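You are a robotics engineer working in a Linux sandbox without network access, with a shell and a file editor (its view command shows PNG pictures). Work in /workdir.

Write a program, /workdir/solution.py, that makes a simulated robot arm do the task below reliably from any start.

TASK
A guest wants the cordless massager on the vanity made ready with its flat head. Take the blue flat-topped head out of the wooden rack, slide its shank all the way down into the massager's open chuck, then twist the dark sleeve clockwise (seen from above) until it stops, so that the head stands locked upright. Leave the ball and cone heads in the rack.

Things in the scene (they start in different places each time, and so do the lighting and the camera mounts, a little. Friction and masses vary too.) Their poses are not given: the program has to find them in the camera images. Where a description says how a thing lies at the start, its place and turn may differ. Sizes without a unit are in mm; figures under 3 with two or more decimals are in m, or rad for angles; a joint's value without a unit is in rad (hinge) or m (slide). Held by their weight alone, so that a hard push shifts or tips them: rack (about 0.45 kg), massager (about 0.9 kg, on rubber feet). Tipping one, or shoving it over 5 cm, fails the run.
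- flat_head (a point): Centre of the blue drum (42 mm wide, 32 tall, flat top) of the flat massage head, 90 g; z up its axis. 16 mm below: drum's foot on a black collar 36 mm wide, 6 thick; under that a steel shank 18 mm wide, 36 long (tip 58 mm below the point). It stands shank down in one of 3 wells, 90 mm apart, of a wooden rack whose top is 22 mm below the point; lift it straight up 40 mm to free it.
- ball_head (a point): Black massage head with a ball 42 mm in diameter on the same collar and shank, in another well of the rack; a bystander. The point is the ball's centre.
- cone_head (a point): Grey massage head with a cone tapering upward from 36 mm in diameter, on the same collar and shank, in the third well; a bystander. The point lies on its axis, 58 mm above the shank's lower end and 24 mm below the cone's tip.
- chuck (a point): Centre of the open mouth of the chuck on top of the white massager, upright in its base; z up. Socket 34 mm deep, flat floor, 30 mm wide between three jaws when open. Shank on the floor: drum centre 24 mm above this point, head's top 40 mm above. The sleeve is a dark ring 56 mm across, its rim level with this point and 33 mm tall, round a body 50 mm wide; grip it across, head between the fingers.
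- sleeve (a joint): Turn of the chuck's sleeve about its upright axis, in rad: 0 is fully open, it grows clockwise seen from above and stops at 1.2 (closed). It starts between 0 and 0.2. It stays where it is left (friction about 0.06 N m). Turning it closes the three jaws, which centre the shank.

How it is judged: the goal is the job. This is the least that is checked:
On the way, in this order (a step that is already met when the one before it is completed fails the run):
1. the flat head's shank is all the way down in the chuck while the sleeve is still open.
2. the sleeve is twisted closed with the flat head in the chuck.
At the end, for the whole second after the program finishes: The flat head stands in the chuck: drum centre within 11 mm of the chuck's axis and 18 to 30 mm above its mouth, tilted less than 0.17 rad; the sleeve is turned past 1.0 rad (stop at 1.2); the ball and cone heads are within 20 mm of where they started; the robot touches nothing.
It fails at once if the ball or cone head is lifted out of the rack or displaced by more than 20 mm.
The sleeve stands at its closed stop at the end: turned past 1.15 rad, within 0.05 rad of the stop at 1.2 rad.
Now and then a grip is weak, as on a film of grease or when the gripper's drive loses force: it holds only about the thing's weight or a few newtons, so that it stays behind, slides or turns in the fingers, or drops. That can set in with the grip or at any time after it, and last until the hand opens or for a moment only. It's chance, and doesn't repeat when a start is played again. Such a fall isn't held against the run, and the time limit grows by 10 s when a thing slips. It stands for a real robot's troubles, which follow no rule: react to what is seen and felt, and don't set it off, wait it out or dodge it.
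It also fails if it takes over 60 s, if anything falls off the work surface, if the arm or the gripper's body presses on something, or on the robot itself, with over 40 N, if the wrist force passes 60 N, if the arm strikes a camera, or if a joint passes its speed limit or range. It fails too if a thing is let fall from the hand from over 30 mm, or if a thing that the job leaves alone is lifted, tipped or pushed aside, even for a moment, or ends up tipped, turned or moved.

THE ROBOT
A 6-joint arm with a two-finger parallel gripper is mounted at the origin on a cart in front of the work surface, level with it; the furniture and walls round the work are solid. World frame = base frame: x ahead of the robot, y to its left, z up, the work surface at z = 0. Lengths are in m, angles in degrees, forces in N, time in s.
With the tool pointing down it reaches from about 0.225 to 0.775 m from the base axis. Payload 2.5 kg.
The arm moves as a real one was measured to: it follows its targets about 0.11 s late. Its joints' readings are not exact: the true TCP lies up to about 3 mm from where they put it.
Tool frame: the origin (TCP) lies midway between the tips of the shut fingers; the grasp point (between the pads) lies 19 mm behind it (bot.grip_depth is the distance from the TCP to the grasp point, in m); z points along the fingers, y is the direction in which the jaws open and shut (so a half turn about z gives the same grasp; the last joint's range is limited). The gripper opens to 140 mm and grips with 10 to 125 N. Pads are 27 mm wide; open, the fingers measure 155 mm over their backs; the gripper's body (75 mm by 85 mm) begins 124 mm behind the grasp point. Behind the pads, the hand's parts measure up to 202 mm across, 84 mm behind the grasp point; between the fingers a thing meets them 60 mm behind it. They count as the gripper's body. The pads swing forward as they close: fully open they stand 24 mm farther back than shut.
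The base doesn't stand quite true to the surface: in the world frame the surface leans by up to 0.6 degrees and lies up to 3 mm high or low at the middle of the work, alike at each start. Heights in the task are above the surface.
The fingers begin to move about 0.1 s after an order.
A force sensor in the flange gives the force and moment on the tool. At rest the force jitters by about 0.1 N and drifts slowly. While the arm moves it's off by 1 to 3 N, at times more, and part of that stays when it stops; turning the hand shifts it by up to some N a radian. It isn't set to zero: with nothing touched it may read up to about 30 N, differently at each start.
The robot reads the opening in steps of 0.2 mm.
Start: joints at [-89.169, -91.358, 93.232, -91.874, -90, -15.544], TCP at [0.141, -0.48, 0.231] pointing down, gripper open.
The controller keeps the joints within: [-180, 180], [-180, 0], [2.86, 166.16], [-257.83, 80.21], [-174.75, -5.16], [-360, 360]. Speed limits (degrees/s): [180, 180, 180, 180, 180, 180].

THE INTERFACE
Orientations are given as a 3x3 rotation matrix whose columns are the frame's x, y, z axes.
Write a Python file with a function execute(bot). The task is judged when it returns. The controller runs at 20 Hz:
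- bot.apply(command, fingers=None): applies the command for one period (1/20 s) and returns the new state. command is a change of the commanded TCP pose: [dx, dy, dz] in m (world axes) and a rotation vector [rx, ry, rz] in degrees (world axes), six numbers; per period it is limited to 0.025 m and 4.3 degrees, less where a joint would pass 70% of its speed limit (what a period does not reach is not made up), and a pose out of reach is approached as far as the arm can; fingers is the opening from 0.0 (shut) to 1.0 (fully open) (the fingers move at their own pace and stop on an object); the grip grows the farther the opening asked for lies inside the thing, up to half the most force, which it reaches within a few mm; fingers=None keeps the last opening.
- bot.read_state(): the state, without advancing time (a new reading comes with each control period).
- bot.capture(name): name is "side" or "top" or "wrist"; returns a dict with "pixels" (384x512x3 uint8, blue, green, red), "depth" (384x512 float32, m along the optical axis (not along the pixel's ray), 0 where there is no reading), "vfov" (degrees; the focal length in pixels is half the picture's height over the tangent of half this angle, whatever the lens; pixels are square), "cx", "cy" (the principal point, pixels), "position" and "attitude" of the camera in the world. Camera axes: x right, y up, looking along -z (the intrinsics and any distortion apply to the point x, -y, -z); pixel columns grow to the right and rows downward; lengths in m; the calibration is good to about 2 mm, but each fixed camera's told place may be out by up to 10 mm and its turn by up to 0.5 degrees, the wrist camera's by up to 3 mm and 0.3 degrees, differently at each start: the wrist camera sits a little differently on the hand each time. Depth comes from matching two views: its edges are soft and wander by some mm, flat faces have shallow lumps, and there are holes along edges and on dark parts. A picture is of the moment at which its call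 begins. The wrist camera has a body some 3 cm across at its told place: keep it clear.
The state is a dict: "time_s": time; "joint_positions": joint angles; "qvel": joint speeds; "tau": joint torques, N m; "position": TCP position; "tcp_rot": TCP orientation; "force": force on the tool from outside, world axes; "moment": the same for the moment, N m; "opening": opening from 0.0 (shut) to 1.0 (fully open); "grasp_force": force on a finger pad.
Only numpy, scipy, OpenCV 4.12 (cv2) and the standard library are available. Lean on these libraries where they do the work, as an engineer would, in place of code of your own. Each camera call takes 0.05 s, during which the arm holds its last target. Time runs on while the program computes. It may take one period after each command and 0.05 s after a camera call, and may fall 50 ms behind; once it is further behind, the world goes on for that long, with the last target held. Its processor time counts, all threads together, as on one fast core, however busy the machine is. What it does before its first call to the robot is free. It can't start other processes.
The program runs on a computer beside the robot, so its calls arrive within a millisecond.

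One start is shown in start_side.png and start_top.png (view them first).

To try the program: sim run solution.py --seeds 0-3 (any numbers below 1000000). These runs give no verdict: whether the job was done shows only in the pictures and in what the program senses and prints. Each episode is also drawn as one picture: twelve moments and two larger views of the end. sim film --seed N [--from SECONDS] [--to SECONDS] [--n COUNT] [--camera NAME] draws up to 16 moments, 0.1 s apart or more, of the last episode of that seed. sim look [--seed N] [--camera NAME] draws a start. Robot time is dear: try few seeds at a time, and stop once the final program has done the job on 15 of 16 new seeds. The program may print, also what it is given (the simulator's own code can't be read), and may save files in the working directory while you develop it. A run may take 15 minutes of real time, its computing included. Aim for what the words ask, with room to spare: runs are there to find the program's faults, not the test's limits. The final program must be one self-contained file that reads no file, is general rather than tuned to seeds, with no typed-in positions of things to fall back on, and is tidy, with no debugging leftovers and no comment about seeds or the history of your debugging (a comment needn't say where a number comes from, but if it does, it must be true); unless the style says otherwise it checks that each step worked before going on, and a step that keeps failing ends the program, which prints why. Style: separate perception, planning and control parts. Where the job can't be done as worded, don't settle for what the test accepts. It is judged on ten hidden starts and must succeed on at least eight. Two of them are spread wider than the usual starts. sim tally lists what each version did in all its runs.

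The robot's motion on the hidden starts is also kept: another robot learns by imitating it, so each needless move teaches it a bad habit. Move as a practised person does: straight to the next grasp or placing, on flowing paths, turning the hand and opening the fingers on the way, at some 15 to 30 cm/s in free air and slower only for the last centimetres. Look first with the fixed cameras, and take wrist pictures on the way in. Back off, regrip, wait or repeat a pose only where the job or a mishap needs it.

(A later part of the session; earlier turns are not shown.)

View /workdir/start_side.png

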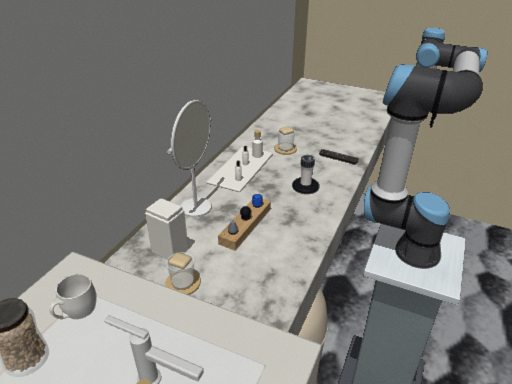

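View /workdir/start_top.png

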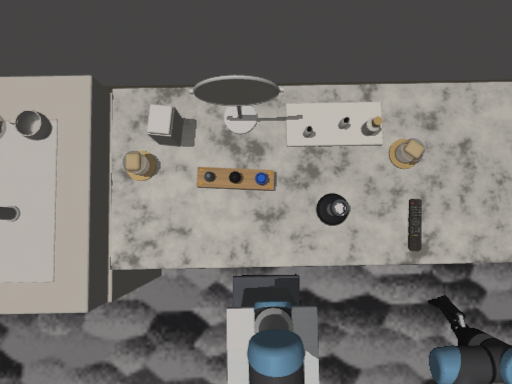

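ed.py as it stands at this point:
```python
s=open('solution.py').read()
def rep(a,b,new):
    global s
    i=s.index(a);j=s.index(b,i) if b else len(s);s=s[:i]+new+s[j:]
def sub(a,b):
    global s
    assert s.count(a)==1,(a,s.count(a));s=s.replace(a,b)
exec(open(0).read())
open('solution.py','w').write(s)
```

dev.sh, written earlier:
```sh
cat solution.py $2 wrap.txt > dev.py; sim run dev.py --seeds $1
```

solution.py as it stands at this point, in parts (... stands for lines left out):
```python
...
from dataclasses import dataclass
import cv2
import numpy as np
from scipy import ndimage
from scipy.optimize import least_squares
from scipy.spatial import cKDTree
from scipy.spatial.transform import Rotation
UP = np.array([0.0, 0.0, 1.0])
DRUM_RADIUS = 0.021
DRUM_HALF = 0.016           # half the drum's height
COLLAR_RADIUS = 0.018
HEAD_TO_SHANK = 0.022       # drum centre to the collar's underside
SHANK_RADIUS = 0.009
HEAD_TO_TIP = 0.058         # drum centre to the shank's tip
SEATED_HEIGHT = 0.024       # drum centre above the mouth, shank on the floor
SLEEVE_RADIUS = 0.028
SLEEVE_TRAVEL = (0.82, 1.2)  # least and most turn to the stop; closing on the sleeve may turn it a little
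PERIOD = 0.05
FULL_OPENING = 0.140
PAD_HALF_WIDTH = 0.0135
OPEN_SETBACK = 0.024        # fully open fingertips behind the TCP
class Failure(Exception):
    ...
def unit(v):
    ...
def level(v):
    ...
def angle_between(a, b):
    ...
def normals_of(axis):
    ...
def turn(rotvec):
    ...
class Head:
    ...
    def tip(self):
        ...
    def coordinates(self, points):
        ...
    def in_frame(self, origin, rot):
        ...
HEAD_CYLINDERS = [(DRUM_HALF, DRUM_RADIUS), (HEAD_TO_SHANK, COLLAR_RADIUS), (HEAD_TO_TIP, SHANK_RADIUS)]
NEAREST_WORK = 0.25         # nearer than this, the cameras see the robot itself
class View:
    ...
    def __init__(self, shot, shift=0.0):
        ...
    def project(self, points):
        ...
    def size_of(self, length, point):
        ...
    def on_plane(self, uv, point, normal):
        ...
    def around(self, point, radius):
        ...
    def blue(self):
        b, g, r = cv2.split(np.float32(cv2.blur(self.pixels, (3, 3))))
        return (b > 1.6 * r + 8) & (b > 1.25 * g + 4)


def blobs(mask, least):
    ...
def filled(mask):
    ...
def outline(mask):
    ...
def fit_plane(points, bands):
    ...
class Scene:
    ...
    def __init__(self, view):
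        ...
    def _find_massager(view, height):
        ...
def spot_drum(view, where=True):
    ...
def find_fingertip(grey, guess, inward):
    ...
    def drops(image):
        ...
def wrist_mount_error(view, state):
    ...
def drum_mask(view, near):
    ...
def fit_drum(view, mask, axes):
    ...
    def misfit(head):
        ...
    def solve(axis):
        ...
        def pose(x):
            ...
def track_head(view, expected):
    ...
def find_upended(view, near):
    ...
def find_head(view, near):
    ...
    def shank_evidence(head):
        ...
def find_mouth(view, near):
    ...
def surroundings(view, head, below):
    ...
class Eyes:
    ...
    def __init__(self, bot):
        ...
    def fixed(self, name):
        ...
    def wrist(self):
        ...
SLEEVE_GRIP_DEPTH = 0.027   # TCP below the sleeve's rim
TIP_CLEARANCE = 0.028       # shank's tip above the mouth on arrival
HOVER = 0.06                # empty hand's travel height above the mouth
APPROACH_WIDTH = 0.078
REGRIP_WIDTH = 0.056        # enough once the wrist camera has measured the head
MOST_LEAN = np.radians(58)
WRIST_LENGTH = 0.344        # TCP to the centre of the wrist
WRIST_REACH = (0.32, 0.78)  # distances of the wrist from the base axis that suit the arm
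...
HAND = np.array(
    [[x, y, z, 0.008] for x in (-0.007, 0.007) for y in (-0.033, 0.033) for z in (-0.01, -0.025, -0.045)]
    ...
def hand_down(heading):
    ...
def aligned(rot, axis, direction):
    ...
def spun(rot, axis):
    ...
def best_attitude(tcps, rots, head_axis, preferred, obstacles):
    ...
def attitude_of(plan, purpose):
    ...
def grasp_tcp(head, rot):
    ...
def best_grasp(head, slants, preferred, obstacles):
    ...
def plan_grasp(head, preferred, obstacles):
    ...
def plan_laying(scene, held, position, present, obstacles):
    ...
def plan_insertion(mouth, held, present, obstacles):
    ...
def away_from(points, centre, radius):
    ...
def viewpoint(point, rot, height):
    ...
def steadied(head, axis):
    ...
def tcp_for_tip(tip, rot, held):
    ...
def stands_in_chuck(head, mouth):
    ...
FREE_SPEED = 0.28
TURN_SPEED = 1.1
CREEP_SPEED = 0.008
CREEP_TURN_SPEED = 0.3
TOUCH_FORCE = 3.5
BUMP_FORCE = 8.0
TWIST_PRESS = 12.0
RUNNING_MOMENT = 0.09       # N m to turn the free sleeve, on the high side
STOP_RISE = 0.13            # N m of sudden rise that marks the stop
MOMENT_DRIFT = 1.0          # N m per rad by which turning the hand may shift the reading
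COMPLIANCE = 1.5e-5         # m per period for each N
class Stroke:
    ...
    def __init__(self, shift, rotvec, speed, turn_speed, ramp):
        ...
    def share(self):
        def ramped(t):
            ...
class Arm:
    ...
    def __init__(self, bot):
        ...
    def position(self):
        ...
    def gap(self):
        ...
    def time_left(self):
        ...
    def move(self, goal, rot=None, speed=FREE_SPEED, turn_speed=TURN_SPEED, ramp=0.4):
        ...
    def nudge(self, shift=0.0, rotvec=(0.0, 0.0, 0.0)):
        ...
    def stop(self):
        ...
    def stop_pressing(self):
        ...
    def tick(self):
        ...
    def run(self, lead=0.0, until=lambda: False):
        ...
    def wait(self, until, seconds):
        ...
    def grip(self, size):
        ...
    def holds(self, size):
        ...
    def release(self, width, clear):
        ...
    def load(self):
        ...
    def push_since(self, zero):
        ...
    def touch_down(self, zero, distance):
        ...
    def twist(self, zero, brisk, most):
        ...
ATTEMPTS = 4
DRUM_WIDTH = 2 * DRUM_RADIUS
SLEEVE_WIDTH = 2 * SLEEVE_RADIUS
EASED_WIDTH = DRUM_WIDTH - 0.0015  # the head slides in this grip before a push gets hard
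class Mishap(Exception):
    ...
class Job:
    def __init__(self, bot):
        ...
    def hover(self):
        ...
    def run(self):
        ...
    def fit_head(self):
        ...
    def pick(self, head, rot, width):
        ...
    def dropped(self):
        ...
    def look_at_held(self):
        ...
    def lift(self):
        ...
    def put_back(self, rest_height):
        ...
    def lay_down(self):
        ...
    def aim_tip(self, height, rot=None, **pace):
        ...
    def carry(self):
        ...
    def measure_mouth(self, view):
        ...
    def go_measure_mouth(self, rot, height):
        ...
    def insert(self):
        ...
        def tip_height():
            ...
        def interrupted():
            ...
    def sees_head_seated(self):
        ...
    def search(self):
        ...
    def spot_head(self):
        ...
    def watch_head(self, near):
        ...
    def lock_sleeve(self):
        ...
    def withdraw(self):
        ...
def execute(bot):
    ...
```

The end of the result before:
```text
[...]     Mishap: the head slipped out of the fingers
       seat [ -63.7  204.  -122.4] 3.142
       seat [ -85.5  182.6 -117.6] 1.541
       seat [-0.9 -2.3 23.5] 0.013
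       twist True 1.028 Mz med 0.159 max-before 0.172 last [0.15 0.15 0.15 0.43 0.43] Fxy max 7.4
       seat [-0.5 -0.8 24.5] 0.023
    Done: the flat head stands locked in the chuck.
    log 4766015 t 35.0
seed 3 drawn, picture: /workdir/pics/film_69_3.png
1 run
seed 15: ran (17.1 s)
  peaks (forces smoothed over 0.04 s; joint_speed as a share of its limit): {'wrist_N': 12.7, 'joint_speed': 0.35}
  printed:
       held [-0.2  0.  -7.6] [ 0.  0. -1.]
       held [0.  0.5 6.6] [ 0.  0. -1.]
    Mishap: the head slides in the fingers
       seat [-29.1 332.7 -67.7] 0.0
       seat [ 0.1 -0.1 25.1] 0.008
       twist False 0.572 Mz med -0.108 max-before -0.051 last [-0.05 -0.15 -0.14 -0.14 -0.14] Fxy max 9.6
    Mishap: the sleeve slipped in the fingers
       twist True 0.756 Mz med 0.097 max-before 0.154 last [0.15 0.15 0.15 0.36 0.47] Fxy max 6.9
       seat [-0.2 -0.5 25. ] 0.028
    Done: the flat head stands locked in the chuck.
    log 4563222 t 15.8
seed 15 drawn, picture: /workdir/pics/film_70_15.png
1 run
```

```bash
cd /workdir; python3 - <<'E'
import re
s=open('solution.py').read()
for n in set(re.findall(r'^([A-Z_]+) =',s,re.M)+re.findall(r'def (\w+)',s)):
    if len(re.findall(r'\b'+n+r'\b',s))<2: print('unused',n)
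E
sim run solution.py --seeds 1000-1015 | grep -v printed
```

```text
unused execute
seed 1000: ran (13.25 s)
  peaks (forces smoothed over 0.04 s; joint_speed as a share of its limit): {'wrist_N': 13.22, 'joint_speed': 0.35}
    Done: the flat head stands locked in the chuck.
seed 1001: ran (14.3 s)
  peaks (forces smoothed over 0.04 s; joint_speed as a share of its limit): {'wrist_N': 11.09, 'joint_speed': 0.35}
    Done: the flat head stands locked in the chuck.
seed 1002: ran (13.55 s)
  peaks (forces smoothed over 0.04 s; joint_speed as a share of its limit): {'wrist_N': 10.88, 'joint_speed': 0.35}
    Done: the flat head stands locked in the chuck.
seed 1003: ran (13.05 s)
  peaks (forces smoothed over 0.04 s; joint_speed as a share of its limit): {'wrist_N': 13.64, 'joint_speed': 0.35}
    Done: the flat head stands locked in the chuck.
seed 1004: ran (12.3 s)
  peaks (forces smoothed over 0.04 s; joint_speed as a share of its limit): {'wrist_N': 11.77, 'joint_speed': 0.35}
    Done: the flat head stands locked in the chuck.
seed 1005: ran (14.2 s)
  peaks (forces smoothed over 0.04 s; joint_speed as a share of its limit): {'wrist_N': 15.18, 'joint_speed': 0.35}
    Done: the flat head stands locked in the chuck.
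seed 1006: ran (13.8 s)
  peaks (forces smoothed over 0.04 s; joint_speed as a share of its limit): {'wrist_N': 13.86, 'joint_speed': 0.35}
    Done: the flat head stands locked in the chuck.
seed 1007: ran (12.8 s)
  peaks (forces smoothed over 0.04 s; joint_speed as a share of its limit): {'wrist_N': 14.5, 'joint_speed': 0.35}
    Done: the flat head stands locked in the chuck.
seed 1008: ran (12.95 s)
  peaks (forces smoothed over 0.04 s; joint_speed as a share of its limit): {'wrist_N': 13.48, 'joint_speed': 0.35}
    Done: the flat head stands locked in the chuck.
seed 1009: ran (13.8 s)
  peaks (forces smoothed over 0.04 s; joint_speed as a share of its limit): {'wrist_N': 11.7, 'joint_speed': 0.35}
    Done: the flat head stands locked in the chuck.
seed 1010: ran (13.6 s)
  peaks (forces smoothed over 0.04 s; joint_speed as a share of its limit): {'wrist_N': 12.58, 'joint_speed': 0.35}
    Done: the flat head stands locked in the chuck.
seed 1011: ran (13.8 s)
  peaks (forces smoothed over 0.04 s; joint_speed as a share of its limit): {'wrist_N': 16.6, 'joint_speed': 0.35}
    Done: the flat head stands locked in the chuck.
seed 1012: ran (13.95 s)
  peaks (forces smoothed over 0.04 s; joint_speed as a share of its limit): {'wrist_N': 13.85, 'joint_speed': 0.35}
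    Done: the flat head stands locked in the chuck.
seed 1013: ran (13.65 s)
  peaks (forces smoothed over 0.04 s; joint_speed as a share of its limit): {'wrist_N': 12.51, 'joint_speed': 0.35}
    Done: the flat head stands locked in the chuck.
seed 1014: ran (14.0 s)
  peaks (forces smoothed over 0.04 s; joint_speed as a share of its limit): {'wrist_N': 15.92, 'joint_speed': 0.35}
    Done: the flat head stands locked in the chuck.
seed 1015: ran (14.75 s)
  peaks (forces smoothed over 0.04 s; joint_speed as a share of its limit): {'wrist_N': 1.61, 'joint_speed': 0.3}
    Mishap: the head is not where it was seen
    Mishap: the head is not where it was seen
    Mishap: the head is not where it was seen
    Mishap: the head is not where it was seen
    Stopped: the head is not in the chuck after 4 tries
seed 1000 drawn, picture: /workdir/pics/film_86_1000.png
seed 1001 drawn, picture: /workdir/pics/film_86_1001.png
seed 1002 drawn, picture: /workdir/pics/film_86_1002.png
seed 1003 drawn, picture: /workdir/pics/film_86_1003.png
seed 1004 drawn, picture: /workdir/pics/film_86_1004.png
seed 1005 drawn, picture: /workdir/pics/film_86_1005.png
seed 1006 drawn, picture: /workdir/pics/film_86_1006.png
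seed 1007 drawn, picture: /workdir/pics/film_86_1007.png
seed 1008 drawn, picture: /workdir/pics/film_86_1008.png
seed 1009 drawn, picture: /workdir/pics/film_86_1009.png
seed 1010 drawn, picture: /workdir/pics/film_86_1010.png
seed 1011 drawn, picture: /workdir/pics/film_86_1011.png
seed 1012 drawn, picture: /workdir/pics/film_86_1012.png
seed 1013 drawn, picture: /workdir/pics/film_86_1013.png
seed 1014 drawn, picture: /workdir/pics/film_86_1014.png
seed 1015 drawn, picture: /workdir/pics/film_86_1015.png
16 run
```

```bash
cd /workdir; sh dev.sh 1015 | tee out.txt; k=$(awk '/log /{print $2}' out.txt); cat > o7.py <<E
import pickle
from solution import *
np.set_printoptions(precision=4,suppress=True,linewidth=150)
log,pics=pickle.load(open('data/r$k.pkl','rb'));s=Scene(View(pics[1]));print(s.head,s.mouth);im=[]
for p in pics[2:10]:
    v=View(p);m=drum_mask(v,s.head.centre);print(p['state']['position'],track_head(v,s.head))
    u,w=v.project(s.head.centre).astype(int);sl=np.s_[w-60:w+60,u-60:u+60]
    im.append(np.vstack([v.pixels[sl],np.uint8(np.dstack([v.blue()[sl]*255,0*v.blue()[sl],(m[sl] if m is not None else 0*v.blue()[sl])*255]))]))
cv2.imwrite('pics/w.png',cv2.resize(np.hstack(im),None,fx=2,fy=2))
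E
python3 o7.py
```

View /workdir/pics/w.png

View /workdir/pics/film_86_1015.png

```text
seed 1015: ran (14.75 s)
  peaks (forces smoothed over 0.04 s; joint_speed as a share of its limit): {'wrist_N': 1.62, 'joint_speed': 0.3}
  printed:
    Mishap: the head is not where it was seen
       seat [ 45.  186.  -69.2] 0.0
    Mishap: the head is not where it was seen
       seat [ 45.1 186.  -69.2] 0.0
    Mishap: the head is not where it was seen
       seat [ 45.  185.9 -69.1] 0.0
    Mishap: the head is not where it was seen
       seat [ 45.1 186.  -69.1] 0.0
    Stopped: the head is not in the chuck after 4 tries
    log 4577830 t 13.45
seed 1015 drawn, picture: /workdir/pics/film_87_1015.png
1 run
Head(centre=array([0.4962, 0.0788, 0.0628]), axis=array([0., 0., 1.])) [ 0.4633 -0.1177  0.1333]
[0.496  0.0782 0.1694] None
[0.4961 0.0786 0.162 ] None
[0.4958 0.0788 0.1569] None
[0.4959 0.0788 0.1546] None
[0.496  0.0788 0.1538] None
[0.5111 0.1594 0.1933] Head(centre=array([0.5063, 0.0684, 0.0654]), axis=array([ 0.0005, -0.0067,  1.    ]))
[0.5116 0.1617 0.1933] Head(centre=array([0.5062, 0.0686, 0.0654]), axis=array([ 0.0025, -0.0129,  0.9999]))
[0.5087 0.0687 0.1695] None
```

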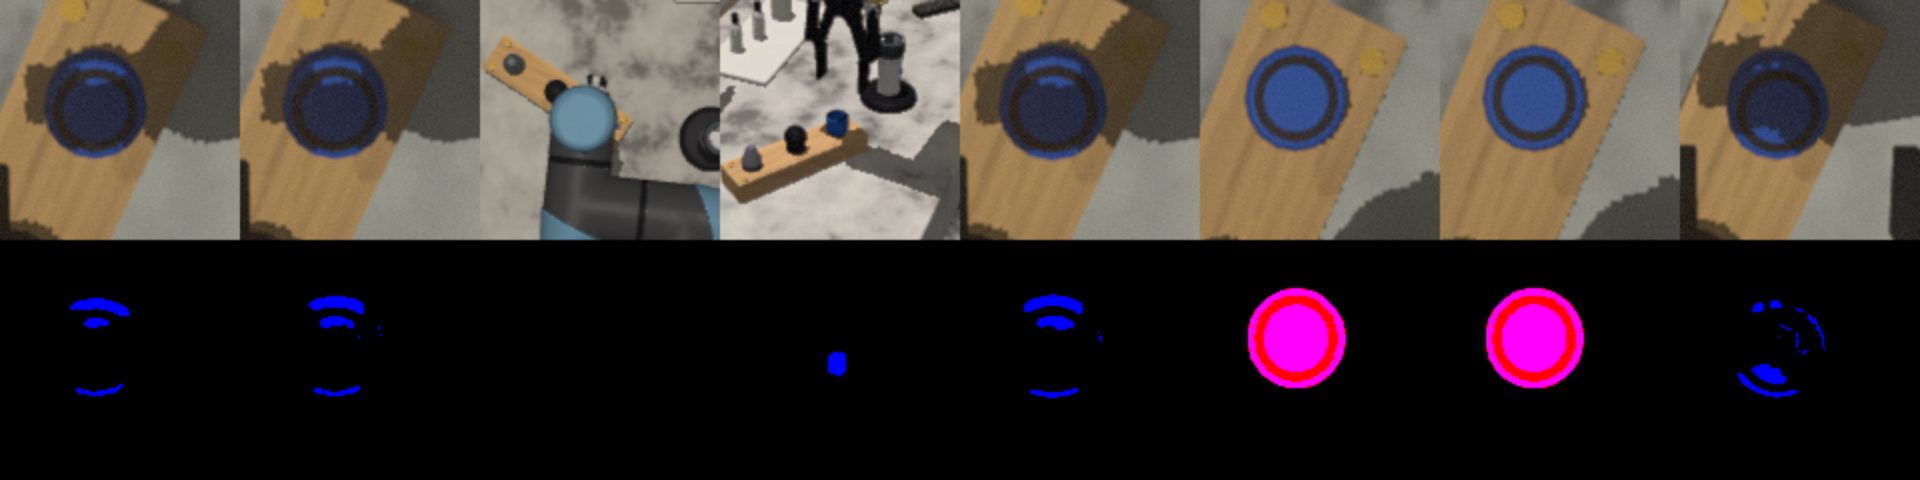

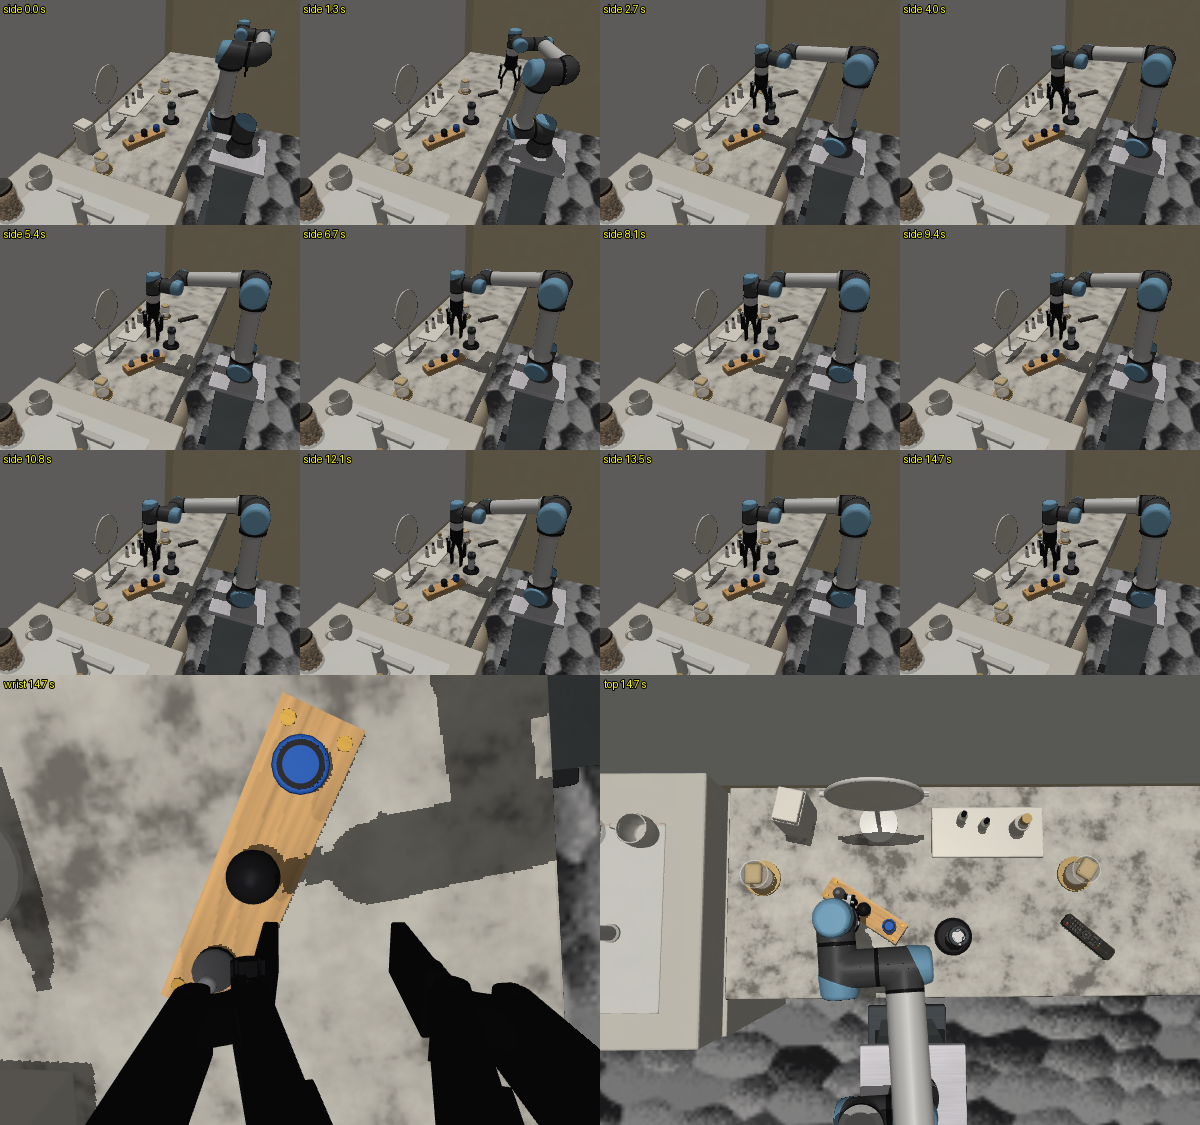

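```bash
cd /workdir; cat > o8.py <<'E'
import pickle,glob
from solution import *
np.set_printoptions(precision=2,suppress=True,linewidth=150)
def mk(a,c,a2,c2,sub=1):
    def blue(self):
        s=np.float32(cv2.blur(self.pixels,(3,3)));b,g,r=(np.maximum(x-sub*np.percentile(x[::4,::4],2),0) for x in cv2.split(s))
        return (b>a*r+c)&(b>a2*g+c2)
    return blue
C=[]
for f in glob.glob('data/r*.pkl'):
    log,pics=pickle.load(open(f,'rb'))
    for p in pics[2:8]:
        if p['name']!='wrist':continue
        v=View(p);View.blue=mk(1.5,7,1.2,4);s=spot_drum(v)
        if s is None: print('nospot',f,p['state']['time_s'],len(pics));continue
        if s[2]>.06:
            h=track_head(v,Head(s,UP));C.append((f,v,s,h))
print(len(C))
for a in [(1.6,8,1.25,4,0),(2,10,1.4,5),(1.6,8,1.25,4),(1.5,7,1.2,4),(1.35,6,1.15,3),(1.2,5,1.1,3)]:
    View.blue=mk(*a);H=[track_head(v,Head(s,UP)) for f,v,s,h in C]
    print(a,'miss',[c[0][6:13] for c,h in zip(C,H) if h is None],'tilt',np.percentile([angle_between(h.axis,UP) for h in H if h],[50,95,99,100]),'dev',np.percentile([np.linalg.norm(h.centre-c[3].centre)*1e3 for c,h in zip(C,H) if h and c[3]],[50,95,100]))
E
python3 o8.py
```

```text
nospot data/r4495335.pkl 7.7 16
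219
(1.6, 8, 1.25, 4, 0) miss ['4577830', '4577830', '4577830', '4766015'] tilt [0.02 0.04 0.05 0.11] dev [0.14 0.28 0.63]
(2, 10, 1.4, 5) miss ['4577830', '4577830', '4577830', '4766015'] tilt [0.02 0.05 0.07 0.13] dev [0.14 0.33 1.49]
(1.6, 8, 1.25, 4) miss ['4766015'] tilt [0.02 0.05 0.05 0.11] dev [0.13 0.28 1.69]
(1.5, 7, 1.2, 4) miss ['4766015'] tilt [0.02 0.04 0.05 0.12] dev [0. 0. 0.]
(1.35, 6, 1.15, 3) miss ['4766015'] tilt [0.02 0.04 0.05 0.11] dev [0.13 0.33 1.43]
(1.2, 5, 1.1, 3) miss ['4766015'] tilt [0.02 0.04 0.05 0.11] dev [0.14 0.6  1.76]
```

```bash
cd /workdir; cp solution.py prev.py; python3 ed.py <<'E'
rep("        b, g, r = cv2.split","\n\ndef blobs",'''        """Mask of the blue pixels; the black level is taken off so that it holds in haze and shadow."""
        channels = cv2.split(np.float32(cv2.blur(self.pixels, (3, 3))))
        b, g, r = (np.maximum(c - float(np.percentile(c[::4, ::4], 2)), 0) for c in channels)
        return (b > 1.4 * r + 6) & (b > 1.17 * g + 3)
''')
E
python3 - <<'E'
import pickle,glob,prev,solution as S,numpy as np
d=[]
for f in glob.glob('data/r*.pkl'):
    pics=pickle.load(open(f,'rb'))[1]
    d.append(np.linalg.norm(prev.Scene(prev.View(pics[1])).head.centre-S.Scene(S.View(pics[1])).head.centre))
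    for p in pics[2:]:
        if p['name']!='wrist':print(p['name'],prev.spot_drum(prev.View(p)),S.spot_drum(S.View(p)))
print(len(d),max(d))
E
sim run solution.py --seeds 1015-1031 | grep -v -e printed -e drawn; sim tally | tail -4; cp $(ls -t pics/film_*_1031.png|head -1) pics/last.png
```

View /workdir/pics/last.png

```text
top None None
side [0.50005269 0.09273534 0.06338481] [0.50069338 0.09028605 0.06088669]
top None None
side [0.5005877  0.09456809 0.0642944 ] [0.50114053 0.09207047 0.06054242]
top None None
side [0.49758568 0.09457087 0.06428327] [0.49744043 0.09377946 0.06403641]
top None None
side [0.49710047 0.09579386 0.06660547] [0.49761996 0.09478836 0.06321072]
top None None
side [ 0.5617857  -0.13257144  0.01760918] [ 0.56201601 -0.13383444  0.01685533]
39 0.0034571339276232623
seed 1015: ran (12.75 s)
  peaks (forces smoothed over 0.04 s; joint_speed as a share of its limit): {'wrist_N': 16.93, 'joint_speed': 0.35}
    Done: the flat head stands locked in the chuck.
seed 1016: ran (13.3 s)
  peaks (forces smoothed over 0.04 s; joint_speed as a share of its limit): {'wrist_N': 11.7, 'joint_speed': 0.35}
    Done: the flat head stands locked in the chuck.
seed 1017: ran (13.65 s)
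  peaks (forces smoothed over 0.04 s; joint_speed as a share of its limit): {'wrist_N': 15.77, 'joint_speed': 0.35}
    Done: the flat head stands locked in the chuck.
seed 1018: ran (16.05 s)
  peaks (forces smoothed over 0.04 s; joint_speed as a share of its limit): {'wrist_N': 17.72, 'joint_speed': 0.35}
    Mishap: the head slides in the fingers
    Done: the flat head stands locked in the chuck.
seed 1019: ran (14.15 s)
  peaks (forces smoothed over 0.04 s; joint_speed as a share of its limit): {'wrist_N': 17.09, 'joint_speed': 0.35}
    Done: the flat head stands locked in the chuck.
seed 1020: ran (16.65 s)
  peaks (forces smoothed over 0.04 s; joint_speed as a share of its limit): {'wrist_N': 15.22, 'joint_speed': 0.35}
    Mishap: the head slides in the fingers
    Done: the flat head stands locked in the chuck.
seed 1021: ran (12.9 s)
  peaks (forces smoothed over 0.04 s; joint_speed as a share of its limit): {'wrist_N': 13.49, 'joint_speed': 0.35}
    Done: the flat head stands locked in the chuck.
seed 1022: ran (13.45 s)
  peaks (forces smoothed over 0.04 s; joint_speed as a share of its limit): {'wrist_N': 15.96, 'joint_speed': 0.35}
    Done: the flat head stands locked in the chuck.
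seed 1023: ran (12.2 s)
  peaks (forces smoothed over 0.04 s; joint_speed as a share of its limit): {'wrist_N': 13.88, 'joint_speed': 0.35}
    Done: the flat head stands locked in the chuck.
seed 1024: ran (12.9 s)
  peaks (forces smoothed over 0.04 s; joint_speed as a share of its limit): {'wrist_N': 13.41, 'joint_speed': 0.35}
    Done: the flat head stands locked in the chuck.
seed 1025: ran (13.4 s)
  peaks (forces smoothed over 0.04 s; joint_speed as a share of its limit): {'wrist_N': 17.23, 'joint_speed': 0.35}
    Done: the flat head stands locked in the chuck.
seed 1026: ran (13.7 s)
  peaks (forces smoothed over 0.04 s; joint_speed as a share of its limit): {'wrist_N': 11.44, 'joint_speed': 0.35}
    Done: the flat head stands locked in the chuck.
seed 1027: ran (14.65 s)
  peaks (forces smoothed over 0.04 s; joint_speed as a share of its limit): {'wrist_N': 17.42, 'joint_speed': 0.35}
    Done: the flat head stands locked in the chuck.
seed 1028: ran (13.5 s)
  peaks (forces smoothed over 0.04 s; joint_speed as a share of its limit): {'wrist_N': 14.88, 'joint_speed': 0.35}
    Done: the flat head stands locked in the chuck.
seed 1029: ran (13.8 s)
  peaks (forces smoothed over 0.04 s; joint_speed as a share of its limit): {'wrist_N': 12.97, 'joint_speed': 0.35}
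    Done: the flat head stands locked in the chuck.
seed 1030: ran (12.5 s)
  peaks (forces smoothed over 0.04 s; joint_speed as a share of its limit): {'wrist_N': 12.31, 'joint_speed': 0.35}
    Done: the flat head stands locked in the chuck.
seed 1031: ran (15.35 s)
  peaks (forces smoothed over 0.04 s; joint_speed as a share of its limit): {'wrist_N': 14.06, 'joint_speed': 0.35}
    Mishap: the head slides in the fingers
    Done: the flat head stands locked in the chuck.
17 run
version 19, dev.py: 1 runs, on seeds 15; peak wrist force 13 N, highest fall 0 mm, largest shift of a thing to be left alone 0 mm
version 20, solution.py: 16 runs, on seeds 1000-1015; peak wrist force 17 N, highest fall 0 mm, largest shift of a thing to be left alone 0 mm
version 21, dev.py: 1 runs, on seeds 1015; peak wrist force 2 N, highest fall 0 mm, largest shift of a thing to be left alone 0 mm
version 22, solution.py as it stands: 17 runs, on seeds 1015-1031; peak wrist force 18 N, highest fall 0 mm, largest shift of a thing to be left alone 0 mm
```

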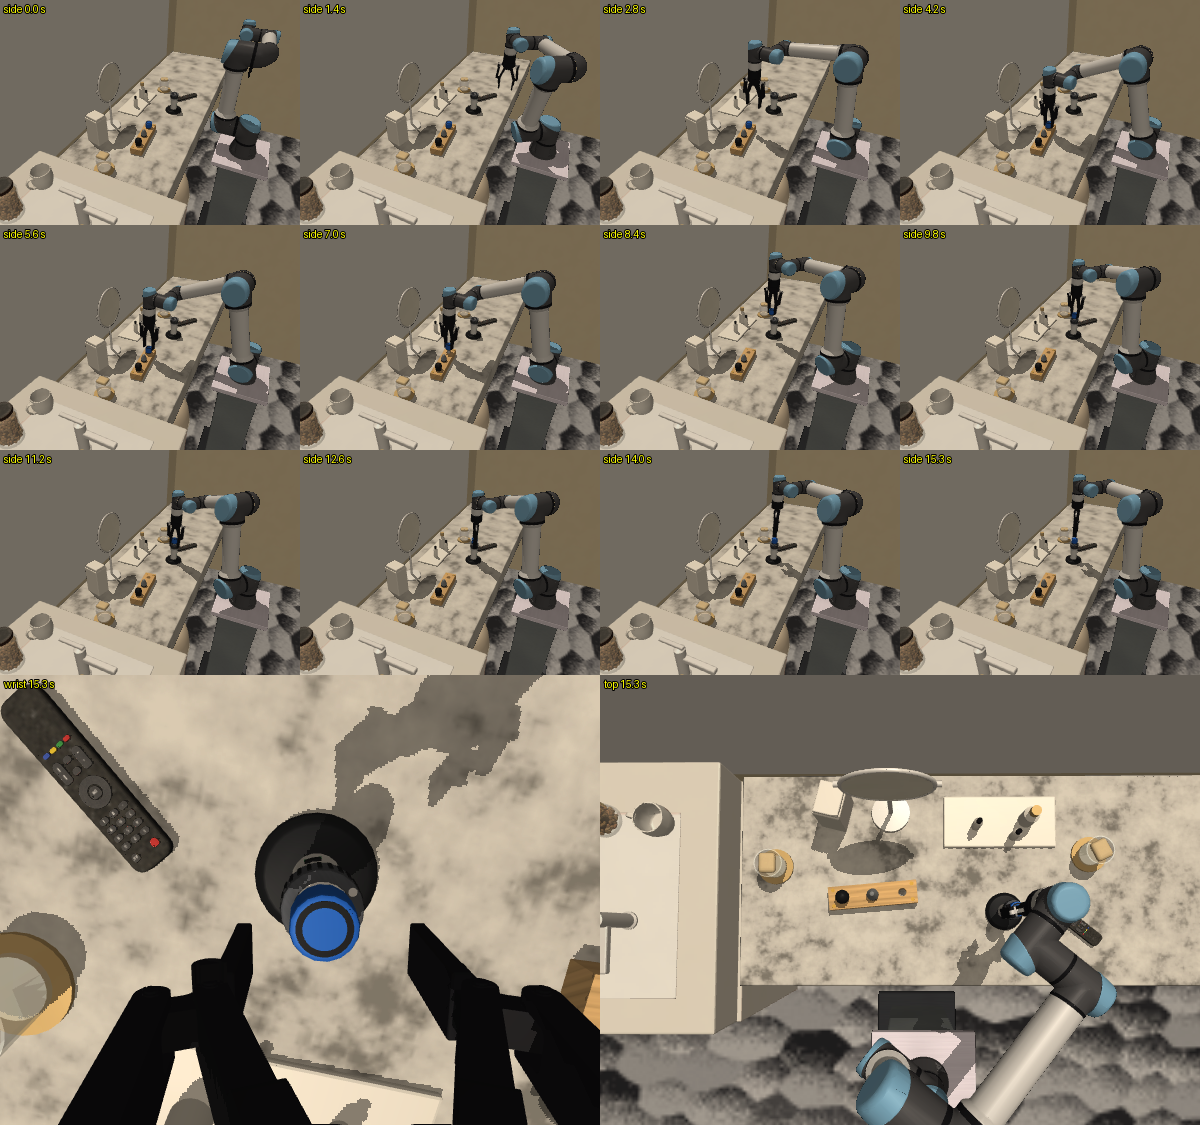

